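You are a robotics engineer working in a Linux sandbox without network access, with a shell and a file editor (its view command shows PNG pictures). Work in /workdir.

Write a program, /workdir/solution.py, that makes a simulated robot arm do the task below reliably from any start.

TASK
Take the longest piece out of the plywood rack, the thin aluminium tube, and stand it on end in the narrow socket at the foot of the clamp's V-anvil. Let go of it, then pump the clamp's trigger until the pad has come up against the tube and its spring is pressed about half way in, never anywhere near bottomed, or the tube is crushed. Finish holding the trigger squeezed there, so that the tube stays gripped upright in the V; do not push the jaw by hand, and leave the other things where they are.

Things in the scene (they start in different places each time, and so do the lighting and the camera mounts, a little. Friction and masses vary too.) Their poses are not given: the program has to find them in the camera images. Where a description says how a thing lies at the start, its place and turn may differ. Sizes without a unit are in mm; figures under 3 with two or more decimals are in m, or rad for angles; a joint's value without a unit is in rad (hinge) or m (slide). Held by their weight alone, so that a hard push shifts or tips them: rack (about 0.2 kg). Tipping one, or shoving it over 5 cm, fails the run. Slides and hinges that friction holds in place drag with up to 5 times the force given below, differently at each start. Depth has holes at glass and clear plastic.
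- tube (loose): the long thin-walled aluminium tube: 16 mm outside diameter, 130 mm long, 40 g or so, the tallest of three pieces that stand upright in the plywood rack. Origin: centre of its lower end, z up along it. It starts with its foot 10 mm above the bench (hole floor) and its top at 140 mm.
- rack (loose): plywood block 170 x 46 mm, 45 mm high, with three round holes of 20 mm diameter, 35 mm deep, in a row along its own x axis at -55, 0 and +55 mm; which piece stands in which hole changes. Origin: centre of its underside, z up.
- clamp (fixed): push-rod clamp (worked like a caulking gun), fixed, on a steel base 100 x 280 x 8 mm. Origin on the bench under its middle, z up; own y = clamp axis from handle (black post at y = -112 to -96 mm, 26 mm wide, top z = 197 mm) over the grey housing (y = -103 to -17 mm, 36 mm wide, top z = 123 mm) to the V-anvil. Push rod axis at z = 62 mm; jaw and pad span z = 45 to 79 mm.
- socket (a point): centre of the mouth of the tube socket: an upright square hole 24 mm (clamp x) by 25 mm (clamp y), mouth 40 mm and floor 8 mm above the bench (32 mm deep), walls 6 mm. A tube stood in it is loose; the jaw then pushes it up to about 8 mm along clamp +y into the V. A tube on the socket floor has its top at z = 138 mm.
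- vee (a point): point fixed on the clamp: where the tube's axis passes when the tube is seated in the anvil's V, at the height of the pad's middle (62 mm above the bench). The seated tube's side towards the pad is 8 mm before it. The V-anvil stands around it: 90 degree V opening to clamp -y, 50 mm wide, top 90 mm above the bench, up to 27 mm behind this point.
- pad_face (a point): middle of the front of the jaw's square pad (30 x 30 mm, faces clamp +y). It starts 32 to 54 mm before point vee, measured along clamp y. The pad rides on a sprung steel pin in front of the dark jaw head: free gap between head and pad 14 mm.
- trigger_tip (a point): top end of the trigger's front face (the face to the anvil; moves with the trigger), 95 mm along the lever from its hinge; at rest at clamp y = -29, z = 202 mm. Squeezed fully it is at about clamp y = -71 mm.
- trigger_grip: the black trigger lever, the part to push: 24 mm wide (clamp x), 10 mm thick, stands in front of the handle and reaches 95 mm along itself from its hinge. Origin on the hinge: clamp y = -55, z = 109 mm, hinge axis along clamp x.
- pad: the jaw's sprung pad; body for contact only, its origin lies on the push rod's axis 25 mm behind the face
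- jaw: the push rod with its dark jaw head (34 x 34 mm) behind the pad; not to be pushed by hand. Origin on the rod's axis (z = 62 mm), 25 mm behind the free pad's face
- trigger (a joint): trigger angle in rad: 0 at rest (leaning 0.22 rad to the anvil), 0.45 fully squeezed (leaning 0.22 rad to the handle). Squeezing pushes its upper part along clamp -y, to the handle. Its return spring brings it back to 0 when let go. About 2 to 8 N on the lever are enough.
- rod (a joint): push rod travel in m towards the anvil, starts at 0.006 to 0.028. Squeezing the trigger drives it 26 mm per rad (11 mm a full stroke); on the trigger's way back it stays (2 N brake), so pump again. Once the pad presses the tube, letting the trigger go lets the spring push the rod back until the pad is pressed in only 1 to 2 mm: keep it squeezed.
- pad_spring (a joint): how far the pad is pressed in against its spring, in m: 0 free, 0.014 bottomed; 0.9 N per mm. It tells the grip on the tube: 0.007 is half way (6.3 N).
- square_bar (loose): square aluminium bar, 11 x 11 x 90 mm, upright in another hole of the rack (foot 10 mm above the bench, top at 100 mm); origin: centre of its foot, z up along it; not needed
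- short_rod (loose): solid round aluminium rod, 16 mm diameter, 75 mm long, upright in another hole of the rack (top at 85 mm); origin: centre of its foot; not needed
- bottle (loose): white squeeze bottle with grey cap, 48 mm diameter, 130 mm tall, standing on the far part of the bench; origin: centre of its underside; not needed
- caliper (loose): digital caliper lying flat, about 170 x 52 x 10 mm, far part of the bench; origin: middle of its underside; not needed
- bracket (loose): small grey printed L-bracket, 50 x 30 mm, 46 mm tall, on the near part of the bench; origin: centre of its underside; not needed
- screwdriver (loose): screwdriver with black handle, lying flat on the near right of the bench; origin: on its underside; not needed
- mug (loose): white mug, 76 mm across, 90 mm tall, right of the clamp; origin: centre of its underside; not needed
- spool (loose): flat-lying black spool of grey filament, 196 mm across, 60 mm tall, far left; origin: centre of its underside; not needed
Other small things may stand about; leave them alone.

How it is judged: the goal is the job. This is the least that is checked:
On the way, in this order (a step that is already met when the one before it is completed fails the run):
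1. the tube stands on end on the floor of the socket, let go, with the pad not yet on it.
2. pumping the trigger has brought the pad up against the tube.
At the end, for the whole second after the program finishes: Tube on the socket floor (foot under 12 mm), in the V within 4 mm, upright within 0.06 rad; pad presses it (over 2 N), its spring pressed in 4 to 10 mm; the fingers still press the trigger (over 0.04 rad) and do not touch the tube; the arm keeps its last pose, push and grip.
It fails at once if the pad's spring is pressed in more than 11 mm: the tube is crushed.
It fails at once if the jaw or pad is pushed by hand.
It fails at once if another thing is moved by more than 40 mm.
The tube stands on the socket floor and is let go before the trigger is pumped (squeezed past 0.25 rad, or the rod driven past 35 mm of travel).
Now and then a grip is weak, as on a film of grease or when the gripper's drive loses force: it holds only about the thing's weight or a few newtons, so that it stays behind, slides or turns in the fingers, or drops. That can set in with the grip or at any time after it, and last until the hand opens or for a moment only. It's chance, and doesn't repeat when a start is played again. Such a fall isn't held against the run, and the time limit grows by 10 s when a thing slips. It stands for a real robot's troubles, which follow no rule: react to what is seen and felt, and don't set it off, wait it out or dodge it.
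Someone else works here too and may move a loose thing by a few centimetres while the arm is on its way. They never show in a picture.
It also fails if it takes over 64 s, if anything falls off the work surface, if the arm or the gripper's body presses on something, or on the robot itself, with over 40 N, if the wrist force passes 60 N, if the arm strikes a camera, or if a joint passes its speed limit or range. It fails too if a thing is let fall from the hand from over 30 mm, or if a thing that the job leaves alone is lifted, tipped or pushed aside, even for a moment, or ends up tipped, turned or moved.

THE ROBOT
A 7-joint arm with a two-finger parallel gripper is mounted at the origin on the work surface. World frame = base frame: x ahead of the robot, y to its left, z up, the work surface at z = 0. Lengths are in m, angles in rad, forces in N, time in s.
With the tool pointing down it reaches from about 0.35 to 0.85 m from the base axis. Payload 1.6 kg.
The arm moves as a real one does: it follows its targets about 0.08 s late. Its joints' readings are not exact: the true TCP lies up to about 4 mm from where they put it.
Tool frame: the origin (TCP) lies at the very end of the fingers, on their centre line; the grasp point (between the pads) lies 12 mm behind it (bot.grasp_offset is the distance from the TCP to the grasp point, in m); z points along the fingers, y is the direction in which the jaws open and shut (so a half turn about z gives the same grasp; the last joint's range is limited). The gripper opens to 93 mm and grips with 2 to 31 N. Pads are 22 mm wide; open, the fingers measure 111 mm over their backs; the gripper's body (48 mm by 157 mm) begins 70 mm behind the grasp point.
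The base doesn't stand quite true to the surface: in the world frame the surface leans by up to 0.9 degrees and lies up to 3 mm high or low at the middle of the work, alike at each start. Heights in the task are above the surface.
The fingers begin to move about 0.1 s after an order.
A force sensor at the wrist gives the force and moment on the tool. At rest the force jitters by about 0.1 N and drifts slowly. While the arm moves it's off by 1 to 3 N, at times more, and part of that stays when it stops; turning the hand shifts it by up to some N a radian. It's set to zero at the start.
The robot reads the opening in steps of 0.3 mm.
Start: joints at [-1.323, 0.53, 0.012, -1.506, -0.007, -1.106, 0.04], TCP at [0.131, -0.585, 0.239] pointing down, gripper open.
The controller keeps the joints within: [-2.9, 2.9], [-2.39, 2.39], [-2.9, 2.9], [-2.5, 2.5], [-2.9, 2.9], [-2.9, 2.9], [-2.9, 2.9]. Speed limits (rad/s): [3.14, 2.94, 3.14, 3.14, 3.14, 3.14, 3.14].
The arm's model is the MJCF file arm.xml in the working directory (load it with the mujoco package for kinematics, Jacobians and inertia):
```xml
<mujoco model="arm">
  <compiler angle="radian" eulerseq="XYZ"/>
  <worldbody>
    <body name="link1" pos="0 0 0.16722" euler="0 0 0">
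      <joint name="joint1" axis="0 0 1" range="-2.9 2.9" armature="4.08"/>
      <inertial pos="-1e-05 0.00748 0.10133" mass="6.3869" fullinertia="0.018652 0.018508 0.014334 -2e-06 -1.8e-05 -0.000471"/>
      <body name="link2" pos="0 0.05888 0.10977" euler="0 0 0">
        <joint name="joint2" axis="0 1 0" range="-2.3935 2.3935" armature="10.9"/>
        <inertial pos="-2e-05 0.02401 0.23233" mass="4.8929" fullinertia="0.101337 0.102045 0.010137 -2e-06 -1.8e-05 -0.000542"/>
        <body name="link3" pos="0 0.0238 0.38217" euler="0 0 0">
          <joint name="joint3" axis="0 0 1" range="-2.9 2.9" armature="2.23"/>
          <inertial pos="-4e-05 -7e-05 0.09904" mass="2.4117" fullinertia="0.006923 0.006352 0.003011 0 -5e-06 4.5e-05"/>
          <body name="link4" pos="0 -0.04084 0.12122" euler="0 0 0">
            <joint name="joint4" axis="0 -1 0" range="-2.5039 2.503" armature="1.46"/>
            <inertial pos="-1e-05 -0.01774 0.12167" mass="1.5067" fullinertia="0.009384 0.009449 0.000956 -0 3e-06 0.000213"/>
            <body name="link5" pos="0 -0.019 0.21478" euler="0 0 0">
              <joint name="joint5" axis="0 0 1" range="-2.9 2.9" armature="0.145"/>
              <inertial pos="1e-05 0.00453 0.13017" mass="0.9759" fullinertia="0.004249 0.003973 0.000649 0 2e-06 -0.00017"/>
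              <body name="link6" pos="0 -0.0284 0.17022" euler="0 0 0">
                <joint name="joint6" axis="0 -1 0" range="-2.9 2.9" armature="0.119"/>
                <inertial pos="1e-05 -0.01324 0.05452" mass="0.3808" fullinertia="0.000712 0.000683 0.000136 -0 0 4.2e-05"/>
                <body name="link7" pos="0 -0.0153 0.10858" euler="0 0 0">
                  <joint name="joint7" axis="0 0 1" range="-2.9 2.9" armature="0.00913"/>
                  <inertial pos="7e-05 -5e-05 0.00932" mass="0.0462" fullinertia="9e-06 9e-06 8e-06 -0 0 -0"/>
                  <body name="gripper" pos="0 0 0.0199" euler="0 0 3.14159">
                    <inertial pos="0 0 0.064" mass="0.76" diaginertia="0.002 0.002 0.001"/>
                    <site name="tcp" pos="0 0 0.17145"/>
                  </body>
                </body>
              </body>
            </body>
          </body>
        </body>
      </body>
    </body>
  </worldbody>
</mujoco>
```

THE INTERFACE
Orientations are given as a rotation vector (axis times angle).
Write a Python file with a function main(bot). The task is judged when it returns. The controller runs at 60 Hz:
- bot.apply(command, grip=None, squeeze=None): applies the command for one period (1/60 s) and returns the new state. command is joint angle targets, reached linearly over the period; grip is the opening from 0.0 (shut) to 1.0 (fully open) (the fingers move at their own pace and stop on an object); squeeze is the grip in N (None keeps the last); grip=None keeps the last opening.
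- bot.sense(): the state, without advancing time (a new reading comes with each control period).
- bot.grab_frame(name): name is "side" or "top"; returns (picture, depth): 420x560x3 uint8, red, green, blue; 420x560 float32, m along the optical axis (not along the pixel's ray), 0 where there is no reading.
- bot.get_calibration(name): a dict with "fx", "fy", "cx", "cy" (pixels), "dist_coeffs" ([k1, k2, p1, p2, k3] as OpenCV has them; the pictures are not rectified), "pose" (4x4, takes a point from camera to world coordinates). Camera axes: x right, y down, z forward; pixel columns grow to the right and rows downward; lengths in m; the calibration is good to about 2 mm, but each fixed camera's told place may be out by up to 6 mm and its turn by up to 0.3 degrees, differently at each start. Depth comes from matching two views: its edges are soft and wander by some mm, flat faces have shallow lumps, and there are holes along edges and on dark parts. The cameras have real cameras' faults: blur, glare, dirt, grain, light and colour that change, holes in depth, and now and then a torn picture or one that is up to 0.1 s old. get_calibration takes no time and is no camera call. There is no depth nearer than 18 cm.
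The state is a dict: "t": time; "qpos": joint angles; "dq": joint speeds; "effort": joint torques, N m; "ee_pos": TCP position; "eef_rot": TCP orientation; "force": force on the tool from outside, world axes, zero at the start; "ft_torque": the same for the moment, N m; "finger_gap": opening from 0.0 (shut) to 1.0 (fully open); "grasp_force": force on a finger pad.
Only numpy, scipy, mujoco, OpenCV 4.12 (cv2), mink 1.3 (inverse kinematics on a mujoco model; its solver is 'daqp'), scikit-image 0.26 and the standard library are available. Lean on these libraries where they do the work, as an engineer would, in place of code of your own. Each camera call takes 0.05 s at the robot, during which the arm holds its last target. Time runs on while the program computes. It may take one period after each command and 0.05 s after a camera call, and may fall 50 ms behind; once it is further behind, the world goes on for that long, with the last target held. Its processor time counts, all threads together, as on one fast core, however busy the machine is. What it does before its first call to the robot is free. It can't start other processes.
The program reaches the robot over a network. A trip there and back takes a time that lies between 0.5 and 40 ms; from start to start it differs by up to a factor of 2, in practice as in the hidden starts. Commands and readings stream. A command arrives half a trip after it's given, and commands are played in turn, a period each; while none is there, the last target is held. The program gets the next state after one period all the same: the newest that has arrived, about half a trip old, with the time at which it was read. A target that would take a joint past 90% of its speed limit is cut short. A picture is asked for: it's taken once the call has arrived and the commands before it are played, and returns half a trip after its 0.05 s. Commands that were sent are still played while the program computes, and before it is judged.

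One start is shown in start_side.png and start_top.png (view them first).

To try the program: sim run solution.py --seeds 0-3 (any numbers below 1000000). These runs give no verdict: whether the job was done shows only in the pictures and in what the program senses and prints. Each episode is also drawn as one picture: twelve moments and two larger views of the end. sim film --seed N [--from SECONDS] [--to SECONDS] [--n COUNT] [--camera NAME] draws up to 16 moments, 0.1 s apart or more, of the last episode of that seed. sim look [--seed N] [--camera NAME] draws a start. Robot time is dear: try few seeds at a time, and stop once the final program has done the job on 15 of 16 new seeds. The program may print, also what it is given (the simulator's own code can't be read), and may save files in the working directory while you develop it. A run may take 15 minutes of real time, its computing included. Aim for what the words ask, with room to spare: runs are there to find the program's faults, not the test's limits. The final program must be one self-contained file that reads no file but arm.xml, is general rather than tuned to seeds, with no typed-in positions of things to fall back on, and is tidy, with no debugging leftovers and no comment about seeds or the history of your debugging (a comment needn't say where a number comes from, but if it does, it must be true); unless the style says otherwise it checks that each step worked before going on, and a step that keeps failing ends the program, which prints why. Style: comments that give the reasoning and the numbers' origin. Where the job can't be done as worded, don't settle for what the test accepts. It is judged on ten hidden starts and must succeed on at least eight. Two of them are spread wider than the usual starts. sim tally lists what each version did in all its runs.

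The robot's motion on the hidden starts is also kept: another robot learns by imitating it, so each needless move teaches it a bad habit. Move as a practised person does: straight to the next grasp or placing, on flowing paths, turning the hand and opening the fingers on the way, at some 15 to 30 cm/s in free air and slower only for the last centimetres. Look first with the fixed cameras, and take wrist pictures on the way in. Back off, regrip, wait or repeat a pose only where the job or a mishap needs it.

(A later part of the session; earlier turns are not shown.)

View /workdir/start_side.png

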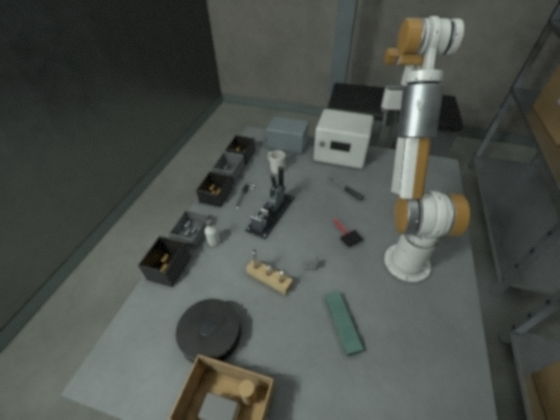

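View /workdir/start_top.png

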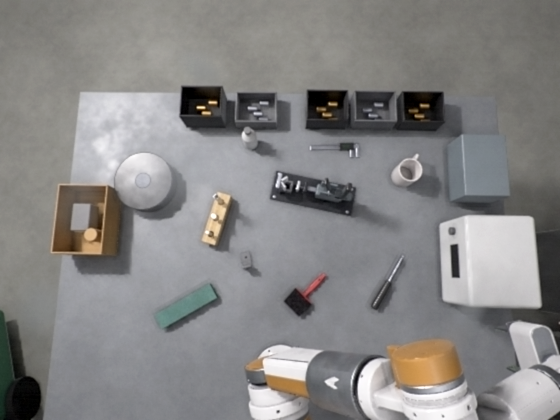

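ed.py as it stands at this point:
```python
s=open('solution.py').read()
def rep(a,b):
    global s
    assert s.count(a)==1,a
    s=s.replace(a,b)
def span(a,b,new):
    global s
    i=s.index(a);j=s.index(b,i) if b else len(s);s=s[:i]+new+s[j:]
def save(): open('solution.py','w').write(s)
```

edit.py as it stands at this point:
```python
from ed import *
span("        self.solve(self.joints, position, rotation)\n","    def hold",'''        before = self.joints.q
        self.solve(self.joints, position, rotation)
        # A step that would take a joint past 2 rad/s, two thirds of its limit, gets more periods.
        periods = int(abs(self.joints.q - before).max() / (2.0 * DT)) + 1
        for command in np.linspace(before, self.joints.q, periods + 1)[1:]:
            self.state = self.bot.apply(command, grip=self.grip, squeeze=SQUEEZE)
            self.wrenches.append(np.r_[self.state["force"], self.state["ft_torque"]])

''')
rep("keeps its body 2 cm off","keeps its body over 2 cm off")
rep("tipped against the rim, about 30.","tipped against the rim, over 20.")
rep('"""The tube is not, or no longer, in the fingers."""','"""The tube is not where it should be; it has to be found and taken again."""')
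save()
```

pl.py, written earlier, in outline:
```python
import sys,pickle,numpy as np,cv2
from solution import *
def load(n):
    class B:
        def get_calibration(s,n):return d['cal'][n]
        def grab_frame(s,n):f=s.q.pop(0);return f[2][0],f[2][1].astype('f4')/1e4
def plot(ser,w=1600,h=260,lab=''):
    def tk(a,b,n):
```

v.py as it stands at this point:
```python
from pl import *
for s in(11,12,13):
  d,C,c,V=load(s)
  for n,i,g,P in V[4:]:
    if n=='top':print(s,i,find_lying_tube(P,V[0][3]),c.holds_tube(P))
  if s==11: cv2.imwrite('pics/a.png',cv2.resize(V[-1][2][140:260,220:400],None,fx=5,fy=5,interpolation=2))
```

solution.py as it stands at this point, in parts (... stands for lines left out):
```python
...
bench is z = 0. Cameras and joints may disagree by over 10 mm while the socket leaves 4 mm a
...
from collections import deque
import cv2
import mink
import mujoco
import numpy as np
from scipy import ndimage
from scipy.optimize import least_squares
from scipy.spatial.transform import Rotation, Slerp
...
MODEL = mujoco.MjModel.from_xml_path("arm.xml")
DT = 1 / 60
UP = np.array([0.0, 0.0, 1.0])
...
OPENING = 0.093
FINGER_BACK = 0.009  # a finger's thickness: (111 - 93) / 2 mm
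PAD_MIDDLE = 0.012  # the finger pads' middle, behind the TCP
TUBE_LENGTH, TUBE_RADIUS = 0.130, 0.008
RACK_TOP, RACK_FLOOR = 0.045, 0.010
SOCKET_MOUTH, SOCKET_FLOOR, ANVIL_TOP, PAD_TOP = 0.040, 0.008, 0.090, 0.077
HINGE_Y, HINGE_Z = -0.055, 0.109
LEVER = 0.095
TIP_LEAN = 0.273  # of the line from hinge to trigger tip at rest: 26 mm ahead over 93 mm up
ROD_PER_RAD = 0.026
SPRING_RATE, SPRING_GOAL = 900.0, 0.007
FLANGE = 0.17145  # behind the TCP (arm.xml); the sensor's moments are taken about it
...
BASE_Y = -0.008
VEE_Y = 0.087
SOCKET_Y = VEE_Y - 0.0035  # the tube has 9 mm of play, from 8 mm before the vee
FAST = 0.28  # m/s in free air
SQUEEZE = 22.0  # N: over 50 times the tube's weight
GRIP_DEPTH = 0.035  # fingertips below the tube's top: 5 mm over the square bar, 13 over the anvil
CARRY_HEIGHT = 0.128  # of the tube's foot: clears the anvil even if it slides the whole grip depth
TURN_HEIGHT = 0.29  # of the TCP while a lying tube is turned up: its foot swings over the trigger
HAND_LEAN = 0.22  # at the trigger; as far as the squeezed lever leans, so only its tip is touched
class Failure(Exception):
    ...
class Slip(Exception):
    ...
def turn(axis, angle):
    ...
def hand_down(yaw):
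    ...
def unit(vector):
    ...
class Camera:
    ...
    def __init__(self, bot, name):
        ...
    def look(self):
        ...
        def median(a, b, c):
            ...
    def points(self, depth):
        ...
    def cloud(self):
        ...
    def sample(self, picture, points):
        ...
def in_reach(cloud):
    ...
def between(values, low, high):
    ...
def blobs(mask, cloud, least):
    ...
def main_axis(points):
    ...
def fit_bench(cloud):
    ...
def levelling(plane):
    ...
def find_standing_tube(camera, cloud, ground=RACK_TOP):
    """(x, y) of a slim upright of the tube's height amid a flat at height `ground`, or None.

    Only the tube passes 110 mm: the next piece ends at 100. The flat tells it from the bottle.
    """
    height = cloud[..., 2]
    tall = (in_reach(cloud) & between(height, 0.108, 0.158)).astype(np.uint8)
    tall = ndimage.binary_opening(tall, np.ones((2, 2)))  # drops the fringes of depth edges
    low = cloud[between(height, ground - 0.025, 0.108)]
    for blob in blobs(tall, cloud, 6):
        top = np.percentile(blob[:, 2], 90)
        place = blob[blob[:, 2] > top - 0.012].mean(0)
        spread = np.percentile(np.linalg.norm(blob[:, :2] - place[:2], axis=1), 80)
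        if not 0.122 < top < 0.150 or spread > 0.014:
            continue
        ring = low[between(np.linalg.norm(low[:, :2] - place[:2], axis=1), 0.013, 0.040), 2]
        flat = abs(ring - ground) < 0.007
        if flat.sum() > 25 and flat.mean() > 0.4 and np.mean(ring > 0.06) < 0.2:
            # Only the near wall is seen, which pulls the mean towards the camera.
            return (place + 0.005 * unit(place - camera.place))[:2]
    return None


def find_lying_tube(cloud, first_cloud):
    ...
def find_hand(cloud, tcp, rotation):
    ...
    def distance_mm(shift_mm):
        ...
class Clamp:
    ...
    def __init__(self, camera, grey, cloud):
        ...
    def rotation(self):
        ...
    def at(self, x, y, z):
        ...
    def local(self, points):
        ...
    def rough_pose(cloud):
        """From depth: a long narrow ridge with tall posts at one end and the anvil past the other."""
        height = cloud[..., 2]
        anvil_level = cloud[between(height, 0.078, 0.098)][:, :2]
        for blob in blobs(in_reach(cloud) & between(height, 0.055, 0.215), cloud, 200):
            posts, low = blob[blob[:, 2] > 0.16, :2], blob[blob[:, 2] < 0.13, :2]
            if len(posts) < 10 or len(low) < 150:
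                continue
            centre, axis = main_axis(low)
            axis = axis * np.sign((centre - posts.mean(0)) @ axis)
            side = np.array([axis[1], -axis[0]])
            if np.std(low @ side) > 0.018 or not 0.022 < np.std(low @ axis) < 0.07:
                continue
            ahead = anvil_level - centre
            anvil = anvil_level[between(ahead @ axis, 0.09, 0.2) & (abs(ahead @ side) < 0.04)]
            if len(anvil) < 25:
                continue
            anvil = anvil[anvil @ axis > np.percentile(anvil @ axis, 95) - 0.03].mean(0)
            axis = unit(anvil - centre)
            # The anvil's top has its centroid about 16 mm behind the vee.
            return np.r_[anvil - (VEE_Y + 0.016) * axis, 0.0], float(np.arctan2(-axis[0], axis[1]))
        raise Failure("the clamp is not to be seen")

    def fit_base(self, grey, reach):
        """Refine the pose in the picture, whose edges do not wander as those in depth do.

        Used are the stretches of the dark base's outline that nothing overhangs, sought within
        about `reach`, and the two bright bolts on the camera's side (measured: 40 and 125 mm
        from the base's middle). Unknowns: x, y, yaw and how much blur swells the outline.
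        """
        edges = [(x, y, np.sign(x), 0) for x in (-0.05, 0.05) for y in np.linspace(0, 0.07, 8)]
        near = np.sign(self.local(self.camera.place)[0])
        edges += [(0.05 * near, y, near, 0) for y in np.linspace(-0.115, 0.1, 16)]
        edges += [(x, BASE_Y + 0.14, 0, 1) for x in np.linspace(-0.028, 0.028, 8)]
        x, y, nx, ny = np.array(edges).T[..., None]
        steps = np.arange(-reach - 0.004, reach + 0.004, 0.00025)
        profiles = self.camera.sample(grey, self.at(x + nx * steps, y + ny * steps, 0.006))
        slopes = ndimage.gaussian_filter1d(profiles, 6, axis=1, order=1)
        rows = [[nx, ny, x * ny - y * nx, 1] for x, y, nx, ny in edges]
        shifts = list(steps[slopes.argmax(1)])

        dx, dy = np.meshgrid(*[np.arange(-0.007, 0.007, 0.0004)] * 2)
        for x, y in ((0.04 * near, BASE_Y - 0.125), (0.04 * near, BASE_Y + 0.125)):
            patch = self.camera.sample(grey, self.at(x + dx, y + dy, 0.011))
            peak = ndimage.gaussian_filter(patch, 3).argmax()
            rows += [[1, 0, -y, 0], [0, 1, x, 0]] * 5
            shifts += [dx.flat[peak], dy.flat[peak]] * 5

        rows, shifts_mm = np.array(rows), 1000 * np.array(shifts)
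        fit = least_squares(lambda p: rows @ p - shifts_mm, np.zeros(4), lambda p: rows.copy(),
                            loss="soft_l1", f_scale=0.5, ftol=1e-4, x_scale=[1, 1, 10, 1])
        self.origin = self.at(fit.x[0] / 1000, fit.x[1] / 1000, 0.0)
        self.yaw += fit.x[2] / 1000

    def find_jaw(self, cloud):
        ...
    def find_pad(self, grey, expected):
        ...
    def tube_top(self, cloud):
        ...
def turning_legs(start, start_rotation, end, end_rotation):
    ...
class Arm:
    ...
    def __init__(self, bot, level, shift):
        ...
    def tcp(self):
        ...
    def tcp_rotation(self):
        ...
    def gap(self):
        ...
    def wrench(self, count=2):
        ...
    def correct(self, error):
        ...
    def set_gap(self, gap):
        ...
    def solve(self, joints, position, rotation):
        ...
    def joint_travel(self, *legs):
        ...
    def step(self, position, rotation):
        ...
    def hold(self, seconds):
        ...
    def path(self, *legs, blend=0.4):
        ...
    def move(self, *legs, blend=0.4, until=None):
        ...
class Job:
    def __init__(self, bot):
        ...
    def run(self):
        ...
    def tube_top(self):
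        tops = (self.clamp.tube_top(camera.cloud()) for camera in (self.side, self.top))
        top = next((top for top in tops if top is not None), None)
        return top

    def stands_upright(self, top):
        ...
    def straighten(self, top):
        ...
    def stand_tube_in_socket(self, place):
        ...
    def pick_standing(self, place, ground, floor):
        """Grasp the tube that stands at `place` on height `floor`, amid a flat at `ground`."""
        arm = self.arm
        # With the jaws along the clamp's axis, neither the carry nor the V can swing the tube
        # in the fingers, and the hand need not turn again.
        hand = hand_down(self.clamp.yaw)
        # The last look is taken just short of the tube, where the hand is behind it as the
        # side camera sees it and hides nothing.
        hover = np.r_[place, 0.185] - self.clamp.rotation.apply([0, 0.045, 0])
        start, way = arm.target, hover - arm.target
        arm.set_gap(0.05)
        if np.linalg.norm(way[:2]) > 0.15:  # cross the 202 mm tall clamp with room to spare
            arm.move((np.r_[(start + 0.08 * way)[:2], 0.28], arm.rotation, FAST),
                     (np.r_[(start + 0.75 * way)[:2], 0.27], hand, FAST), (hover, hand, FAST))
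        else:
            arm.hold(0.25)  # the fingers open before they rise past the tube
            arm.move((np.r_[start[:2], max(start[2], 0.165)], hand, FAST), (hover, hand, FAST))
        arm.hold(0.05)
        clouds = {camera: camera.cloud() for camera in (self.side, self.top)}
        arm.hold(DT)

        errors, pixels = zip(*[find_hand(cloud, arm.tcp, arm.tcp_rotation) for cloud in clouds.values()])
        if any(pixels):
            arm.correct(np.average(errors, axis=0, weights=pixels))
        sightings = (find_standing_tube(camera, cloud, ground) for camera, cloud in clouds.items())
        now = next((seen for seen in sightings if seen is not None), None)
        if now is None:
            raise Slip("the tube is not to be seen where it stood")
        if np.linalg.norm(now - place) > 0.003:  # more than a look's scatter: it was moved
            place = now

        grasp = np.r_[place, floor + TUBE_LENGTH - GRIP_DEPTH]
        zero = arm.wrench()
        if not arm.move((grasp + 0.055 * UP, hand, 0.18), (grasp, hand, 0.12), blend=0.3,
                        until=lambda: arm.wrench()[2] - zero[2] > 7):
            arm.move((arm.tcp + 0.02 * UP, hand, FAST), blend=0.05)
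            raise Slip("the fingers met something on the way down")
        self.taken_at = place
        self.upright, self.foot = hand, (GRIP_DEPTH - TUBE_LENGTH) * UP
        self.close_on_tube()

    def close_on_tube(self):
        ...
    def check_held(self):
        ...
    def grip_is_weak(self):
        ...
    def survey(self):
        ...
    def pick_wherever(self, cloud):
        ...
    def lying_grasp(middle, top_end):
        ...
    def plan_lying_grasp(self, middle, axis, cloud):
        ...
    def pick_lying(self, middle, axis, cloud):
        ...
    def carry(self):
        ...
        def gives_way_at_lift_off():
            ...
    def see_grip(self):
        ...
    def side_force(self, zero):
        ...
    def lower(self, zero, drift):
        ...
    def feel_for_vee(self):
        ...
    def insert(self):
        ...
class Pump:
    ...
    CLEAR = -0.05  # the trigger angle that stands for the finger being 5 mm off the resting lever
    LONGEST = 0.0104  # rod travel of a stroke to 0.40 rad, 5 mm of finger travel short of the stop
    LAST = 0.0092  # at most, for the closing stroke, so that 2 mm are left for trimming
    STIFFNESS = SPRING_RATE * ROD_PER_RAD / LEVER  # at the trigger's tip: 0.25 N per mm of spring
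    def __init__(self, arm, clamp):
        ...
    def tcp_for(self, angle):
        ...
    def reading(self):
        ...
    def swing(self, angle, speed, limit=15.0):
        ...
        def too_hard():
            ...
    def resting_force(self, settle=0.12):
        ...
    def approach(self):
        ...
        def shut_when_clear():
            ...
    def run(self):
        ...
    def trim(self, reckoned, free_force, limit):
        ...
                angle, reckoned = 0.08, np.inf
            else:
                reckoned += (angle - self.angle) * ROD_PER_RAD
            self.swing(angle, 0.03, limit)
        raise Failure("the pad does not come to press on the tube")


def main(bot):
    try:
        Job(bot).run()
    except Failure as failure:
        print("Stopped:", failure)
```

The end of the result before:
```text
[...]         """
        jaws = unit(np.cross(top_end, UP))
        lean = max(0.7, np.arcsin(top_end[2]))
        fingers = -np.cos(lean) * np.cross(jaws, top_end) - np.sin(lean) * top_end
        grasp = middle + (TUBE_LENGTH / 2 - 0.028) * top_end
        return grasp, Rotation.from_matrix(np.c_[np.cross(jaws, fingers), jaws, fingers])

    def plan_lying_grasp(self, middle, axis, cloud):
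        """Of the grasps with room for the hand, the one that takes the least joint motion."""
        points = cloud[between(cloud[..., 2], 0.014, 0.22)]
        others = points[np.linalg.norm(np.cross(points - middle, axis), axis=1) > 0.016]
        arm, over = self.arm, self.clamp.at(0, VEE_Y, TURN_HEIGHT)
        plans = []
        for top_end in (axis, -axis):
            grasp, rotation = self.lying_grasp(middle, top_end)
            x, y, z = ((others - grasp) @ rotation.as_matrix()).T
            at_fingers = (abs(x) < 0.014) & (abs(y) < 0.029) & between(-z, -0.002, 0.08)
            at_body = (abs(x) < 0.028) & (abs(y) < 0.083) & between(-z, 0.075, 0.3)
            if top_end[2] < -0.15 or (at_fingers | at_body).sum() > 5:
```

```bash
cd /workdir; cat > edit.py <<'E'
from ed import *
span("        height = cloud[..., 2]\n        anvil_level","            # The anvil's top has",'''        # Seen from straight above, in 5 mm cells, neighbours no longer overlap with the clamp.
        points = cloud[in_reach(cloud) & between(cloud[..., 2], 0.055, 0.215)]
        points = points[points[:, 2].argsort()]
        cells = tuple(((points[:, :2] - points[:, :2].min(0)) / 0.005).astype(int).T)
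        plan = np.zeros((cells[0].max() + 1, cells[1].max() + 1, 3))
        plan[cells] = points
        anvil_level = plan[between(plan[..., 2], 0.078, 0.098)][:, :2]
        for blob in blobs(plan[..., 2] > 0, plan, 80):
            posts, low = blob[blob[:, 2] > 0.15, :2], blob[blob[:, 2] < 0.13, :2]
            if len(posts) < 4 or len(low) < 60:
                continue
            centre, axis = main_axis(low)
            axis = axis * np.sign((centre - posts.mean(0)) @ axis)
            side = np.array([axis[1], -axis[0]])
            if np.std(low @ side) > 0.018 or not 0.022 < np.std(low @ axis) < 0.08:
                continue
            # The anvil's top lies 185 to 220 mm ahead of the handle, which is the rear post.
            ahead = anvil_level @ axis - np.percentile(posts @ axis, 25)
            anvil = anvil_level[between(ahead, 0.172, 0.235) & (abs((anvil_level - centre) @ side) < 0.045)]
            print(len(blob), len(posts), len(low), np.std(low @ side).round(3), np.std(low @ axis).round(3), len(anvil), np.percentile(anvil @ axis - np.percentile(posts @ axis, 25), [0, 100]).round(3) if len(anvil) else 0)  #DBG
            if len(anvil) < 12:
                continue
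            anvil = anvil.mean(0)
            axis = unit(anvil - centre)
''')
rep('''        top = next((top for top in tops if top is not None), None)
        return top
''','''        return next((top for top in tops if top is not None), None)
''')
rep('''def main(bot):
    try:
        Job(bot).run()
''','''def main(bot):
    try:
        try:
            job = Job(bot)
        except Failure:  # holes in depth come and go, so one bad look is no reason to stop
            job = Job(bot)
        job.run()
''')
rep("            rows += [[1, 0, -y, 0], [0, 1, x, 0]] * 5\n","            rows += [[1, 0, -y, 0], [0, 1, x, 0]] * 5  # a bolt weighs as much as five edge points\n")
rep('''        zero = arm.wrench()
        if not arm.move((grasp + 0.055''','''        zero = arm.wrench()  # 7 N over it is well past the sensor's 3 N error in motion
        if not arm.move((grasp + 0.055''')
save()
E
python edit.py; cat > v.py <<'E'
from pl import *
for s in range(15):
  d,C,c,V=load(s);o,y=Clamp.rough_pose(V[0][3]);k=Clamp.__new__(Clamp);k.camera=C['top'];k.origin,k.yaw=o,y
  for r in(.012,.006,.004):k.fit_base(V[0][2],r)
  print('   ',s,(c.local(o)*1e3).round(1),round(y-c.yaw,3),(c.local(k.origin)*1e3).round(1),round(k.yaw-c.yaw,3))
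E
python v.py; sed -i '/#DBG/d' solution.py
```

```text
191 39 145 0.011 0.041 26 [0.194 0.215]
    0 [-0.8  1.6  0. ] 0.024 [-0.  0.  0.] -0.0
206 33 165 0.011 0.046 33 [0.192 0.219]
    1 [-0.7  2.8  0. ] 0.011 [-0. -0.  0.] -0.0
220 36 178 0.011 0.05 35 [0.19  0.213]
    2 [0.8 0.  0. ] 0.013 [-0.   0.1  0. ] -0.001
201 36 159 0.011 0.044 30 [0.192 0.218]
    3 [-0.9  1.7  0. ] 0.025 [-0.   0.2  0. ] -0.001
202 37 156 0.01 0.05 28 [0.192 0.212]
    4 [0.  1.3 0. ] -0.001 [-0.  -0.1  0. ] 0.0
196 34 153 0.011 0.042 27 [0.192 0.216]
    5 [ 0.3 -1.1  0. ] 0.026 [ 0. -0.  0.] 0.0
211 34 172 0.011 0.047 33 [0.189 0.215]
    6 [ 0.6 -0.9  0. ] 0.023 [-0.   0.2  0. ] -0.0
211 40 163 0.011 0.047 28 [0.19  0.216]
    7 [-0.5  1.8  0. ] 0.009 [-0.  0.  0.] 0.0
221 38 176 0.011 0.049 33 [0.192 0.217]
    8 [1.2 2.6 0. ] -0.013 [-0.1  0.   0. ] -0.0
207 40 158 0.011 0.044 28 [0.191 0.213]
    9 [0.4 1.1 0. ] 0.008 [-0.   0.2  0. ] -0.0
189 34 152 0.011 0.04 34 [0.192 0.216]
    10 [0.5 1.3 0. ] -0.009 [0. 0. 0.] -0.0
202 40 158 0.011 0.047 26 [0.192 0.213]
    11 [0.4 1.  0. ] -0.011 [-0.  0.  0.] 0.0
205 34 163 0.012 0.044 35 [0.191 0.216]
    12 [0.5 2.5 0. ] 0.002 [0. 0. 0.] 0.0
189 34 150 0.011 0.042 26 [0.186 0.213]
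    13 [-0.3  1.5  0. ] -0.001 [ 0.  -0.1  0. ] 0.001
218 38 173 0.011 0.048 32 [0.19  0.213]
    14 [0.6 0.8 0. ] -0.002 [-0.1 -0.1  0. ] -0.001
```

```bash
cd /workdir; sim run solution.py --seeds 100-107
```

```text
seed 100: ran (19.01 s)
  peaks (forces smoothed over 0.04 s; joint_speed as a share of its limit): {'wrist_N': 8.93, 'joint_speed': 0.27}
  printed:
    Holding the tube in the V, the spring pressed in about 7.6 mm.
seed 101: ran (21.09 s)
  peaks (forces smoothed over 0.04 s; joint_speed as a share of its limit): {'wrist_N': 8.53, 'joint_speed': 0.34}
  printed:
    Mishap: the grip lost its force; setting the tube down to grip it again
    Holding the tube in the V, the spring pressed in about 6.9 mm.
seed 102: ran (19.49 s)
  peaks (forces smoothed over 0.04 s; joint_speed as a share of its limit): {'wrist_N': 8.23, 'joint_speed': 0.3}
  printed:
    Holding the tube in the V, the spring pressed in about 6.8 mm.
seed 103: ran (20.47 s)
  peaks (forces smoothed over 0.04 s; joint_speed as a share of its limit): {'wrist_N': 9.86, 'joint_speed': 0.31}
  printed:
    Holding the tube in the V, the spring pressed in about 6.5 mm.
seed 104: ran (19.67 s, 0.05 s of it while the program computed)
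  peaks (forces smoothed over 0.04 s; joint_speed as a share of its limit): {'wrist_N': 8.35, 'joint_speed': 0.27}
  printed:
    Holding the tube in the V, the spring pressed in about 7.3 mm.
seed 105: ran (19.97 s)
  peaks (forces smoothed over 0.04 s; joint_speed as a share of its limit): {'wrist_N': 8.17, 'joint_speed': 0.24}
  printed:
    Holding the tube in the V, the spring pressed in about 7.2 mm.
seed 106: ran (23.47 s)
  peaks (forces smoothed over 0.04 s; joint_speed as a share of its limit): {'wrist_N': 26.9, 'joint_speed': 0.34}
  printed:
    Mishap: the grip lost its force; setting the tube down to grip it again
    Holding the tube in the V, the spring pressed in about 6.7 mm.
seed 107: ran (23.52 s, 0.06 s of it while the program computed)
  peaks (forces smoothed over 0.04 s; joint_speed as a share of its limit): {'wrist_N': 10.36, 'joint_speed': 0.31}
  printed:
    Mishap: the grip lost its force; setting the tube down to grip it again
    Holding the tube in the V, the spring pressed in about 6.9 mm.
seed 100 drawn, picture: /workdir/pics/film_38_100.png
seed 101 drawn, picture: /workdir/pics/film_38_101.png
seed 102 drawn, picture: /workdir/pics/film_38_102.png
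seed 103 drawn, picture: /workdir/pics/film_38_103.png
seed 104 drawn, picture: /workdir/pics/film_38_104.png
seed 105 drawn, picture: /workdir/pics/film_38_105.png
seed 106 drawn, picture: /workdir/pics/film_38_106.png
seed 107 drawn, picture: /workdir/pics/film_38_107.png
8 run
```

```bash
cd /workdir; p=$(sim film --seed 106 --from 5.6 --to 8.6 --n 16 --camera side | grep -o '/workdir.*png'); cp $p pics/a.png; python - <<'E'
import cv2,numpy as np
r=[]
for s in range(100,108):
    a=cv2.imread(f'/workdir/pics/film_38_{s}.png');r.append(cv2.resize(a[785:1005,120:470],None,fx=1.4,fy=1.4,interpolation=2))
cv2.imwrite('/workdir/pics/b.png',np.vstack([np.hstack(r[:4]),np.hstack(r[4:])]))
E
```

View /workdir/pics/a.png

View /workdir/pics/b.png

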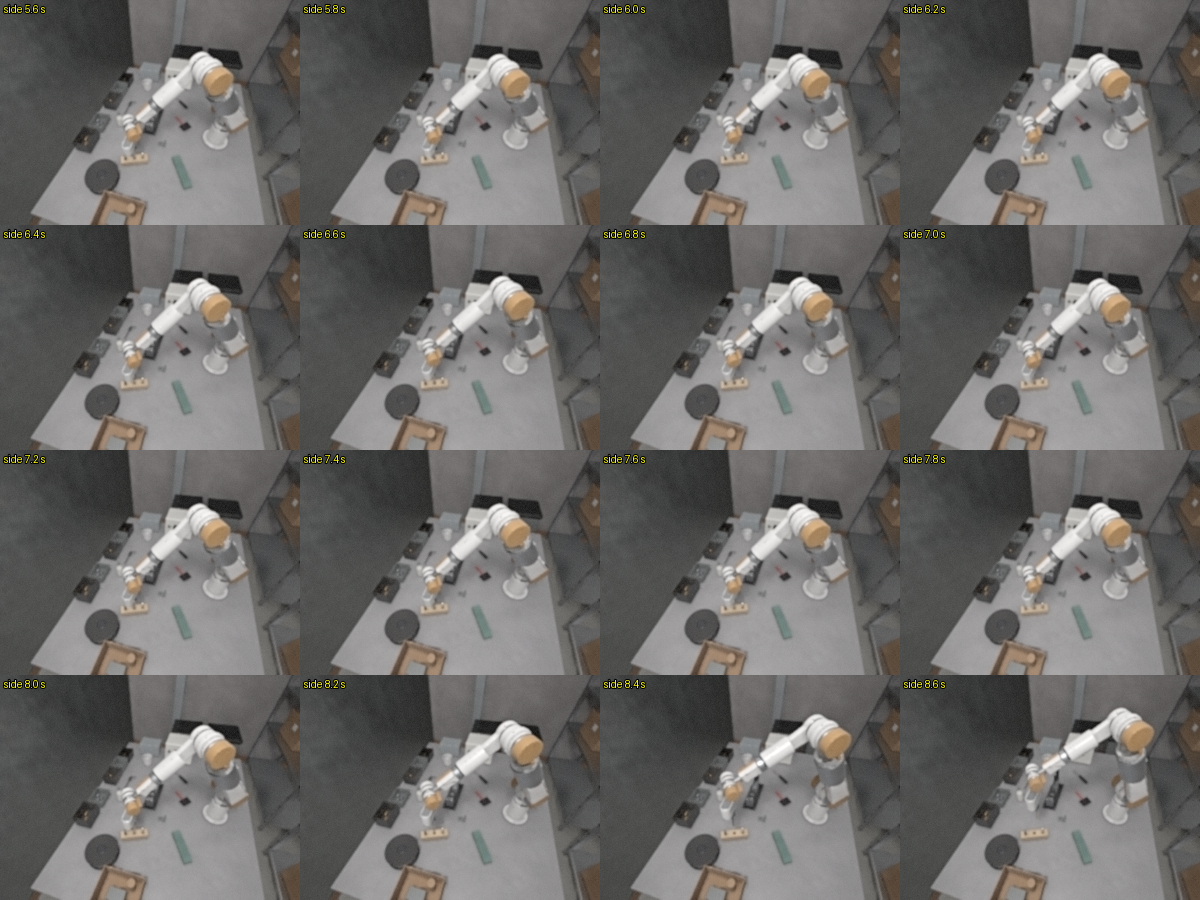

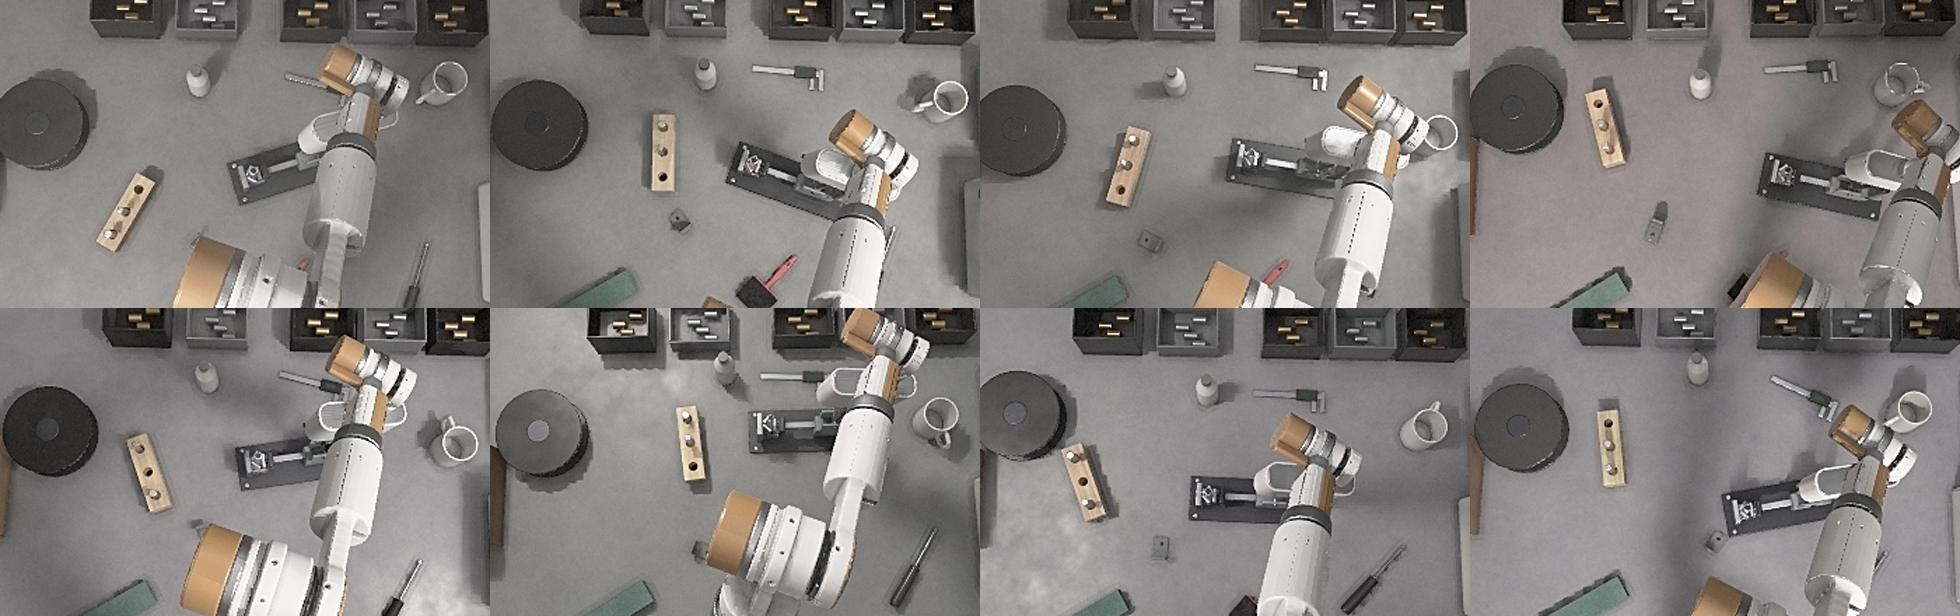

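```bash
cd /workdir; sim run solution.py --seeds 108-115 | grep -v drawn; python - <<'E'
import cv2,numpy as np,glob
r=[]
for s in range(108,116):
    a=cv2.imread(glob.glob(f'/workdir/pics/film_*_{s}.png')[0]);r.append(cv2.resize(a[785:1005,120:470],None,fx=1.4,fy=1.4,interpolation=2))
cv2.imwrite('/workdir/pics/b.png',np.vstack([np.hstack(r[:4]),np.hstack(r[4:])]))
E
sim tally; grep -n -i -E "DBG|seed|pickle|print\(" solution.py
```

View /workdir/pics/b.png

```text
seed 108: ran (21.62 s)
  peaks (forces smoothed over 0.04 s; joint_speed as a share of its limit): {'wrist_N': 6.74, 'joint_speed': 0.28}
  printed:
    Holding the tube in the V, the spring pressed in about 6.4 mm.
seed 109: ran (20.67 s, 0.05 s of it while the program computed)
  peaks (forces smoothed over 0.04 s; joint_speed as a share of its limit): {'wrist_N': 8.08, 'joint_speed': 0.32}
  printed:
    Holding the tube in the V, the spring pressed in about 7.2 mm.
seed 110: ran (22.95 s)
  peaks (forces smoothed over 0.04 s; joint_speed as a share of its limit): {'wrist_N': 6.7, 'joint_speed': 0.28}
  printed:
    Holding the tube in the V, the spring pressed in about 7.0 mm.
seed 111: ran (21.52 s)
  peaks (forces smoothed over 0.04 s; joint_speed as a share of its limit): {'wrist_N': 8.18, 'joint_speed': 0.28}
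  printed:
    Mishap: the grip lost its force; setting the tube down to grip it again
    Holding the tube in the V, the spring pressed in about 6.4 mm.
seed 112: ran (21.87 s)
  peaks (forces smoothed over 0.04 s; joint_speed as a share of its limit): {'wrist_N': 6.61, 'joint_speed': 0.38}
  printed:
    Holding the tube in the V, the spring pressed in about 7.3 mm.
seed 113: ran (22.29 s)
  peaks (forces smoothed over 0.04 s; joint_speed as a share of its limit): {'wrist_N': 8.78, 'joint_speed': 0.27}
  printed:
    Holding the tube in the V, the spring pressed in about 7.3 mm.
seed 114: ran (20.64 s)
  peaks (forces smoothed over 0.04 s; joint_speed as a share of its limit): {'wrist_N': 8.18, 'joint_speed': 0.26}
  printed:
    Mishap: the grip lost its force; setting the tube down to grip it again
    Holding the tube in the V, the spring pressed in about 7.2 mm.
seed 115: ran (23.14 s)
  peaks (forces smoothed over 0.04 s; joint_speed as a share of its limit): {'wrist_N': 8.33, 'joint_speed': 0.27}
  printed:
    Holding the tube in the V, the spring pressed in about 7.0 mm.
8 run
version 1, grab.py: 6 runs, on seeds 0-5; peak wrist force 0 N, highest fall 0 mm, largest shift of a thing to be left alone 0 mm
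version 2, p1.py: 2 runs, on seeds 3-4; peak wrist force 1 N, highest fall 0 mm, largest shift of a thing to be left alone 0 mm
version 3, p1.py: 2 runs, on seeds 2-3; peak wrist force 1 N, highest fall 0 mm, largest shift of a thing to be left alone 0 mm
version 4, dev.py: 2 runs, on seeds 0-1; peak wrist force 21 N, highest fall 13 mm, largest shift of a thing to be left alone 0 mm
version 5, dev.py: 4 runs, on seeds 1-4; peak wrist force 9 N, highest fall 0 mm, largest shift of a thing to be left alone 0 mm
version 6, dev.py: 6 runs, on seeds 3-8; peak wrist force 9 N, highest fall 0 mm, largest shift of a thing to be left alone 0 mm
version 7, dev.py: 2 runs, on seeds 9-10; peak wrist force 10 N, highest fall 0 mm, largest shift of a thing to be left alone 2 mm
version 8, dev.py: 3 runs, on seeds 11-13; peak wrist force 24 N, highest fall 100 mm, largest shift of a thing to be left alone 0 mm
version 9, dev.py: 1 runs, on seeds 14; peak wrist force 21 N, highest fall 0 mm, largest shift of a thing to be left alone 0 mm
version 10, dev.py: 2 runs, on seeds 11,13; peak wrist force 7 N, highest fall 112 mm, largest shift of a thing to be left alone 0 mm
version 11, solution.py as it stands: 16 runs, on seeds 100-115; peak wrist force 27 N, highest fall 0 mm, largest shift of a thing to be left alone 1 mm
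503:                    print("Mishap: the tube leans in the socket")
511:                print("Mishap:", slip)
520:        print(f"Holding the tube in the V, the spring pressed in about {pressed * 1000:.1f} mm.")
716:            print("Mishap: the grip lost its force; setting the tube down to grip it again")
755:            print(f"Mishap: the tube slid {slid * 1000:.0f} mm in the fingers")
758:            print(f"Mishap: the tube turned {tilt:.2f} rad in the fingers")
816:            print(f"Mishap: the tube's foot caught {height * 1000:.0f} mm above the bench")
985:        print("Stopped:", failure)
```

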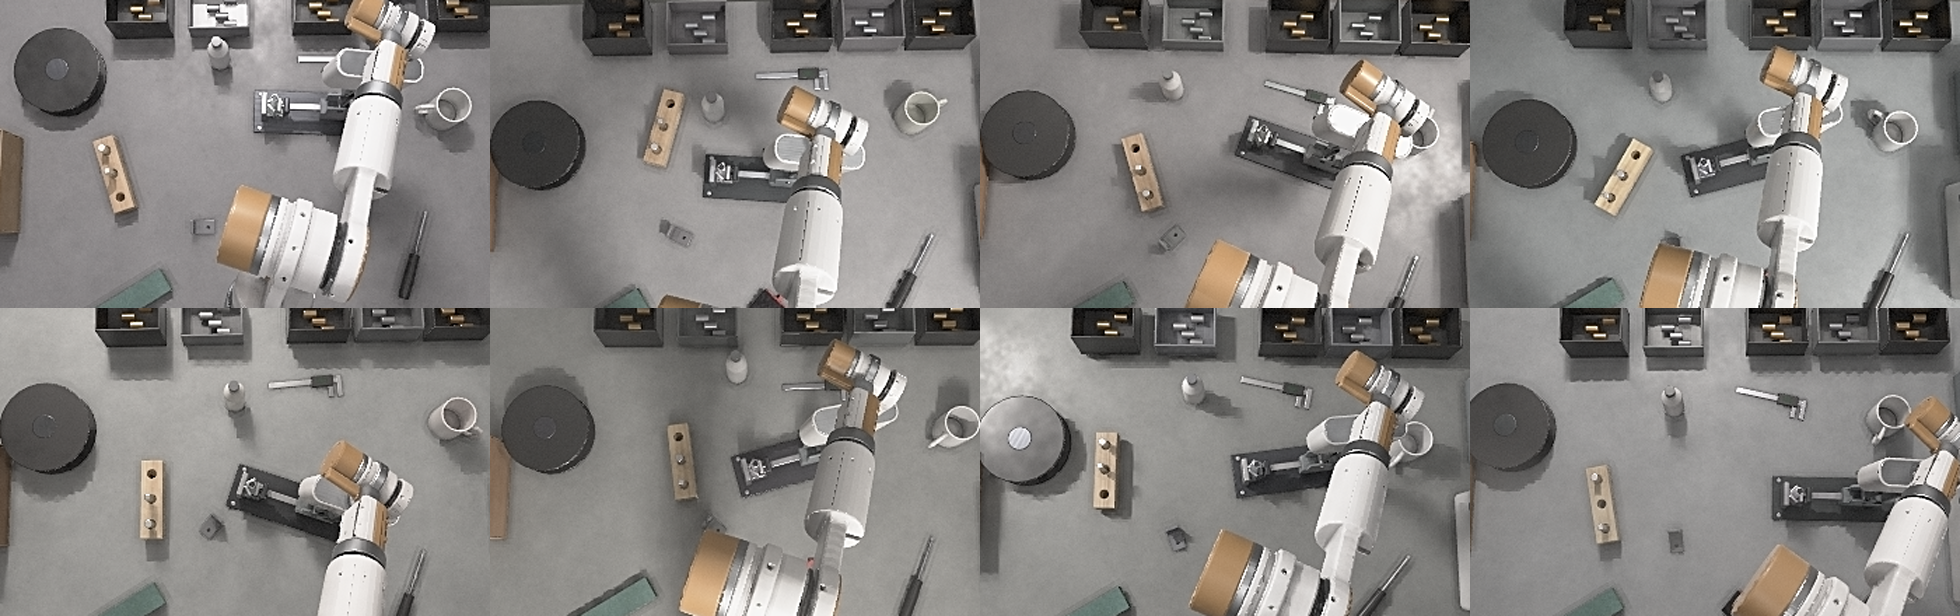

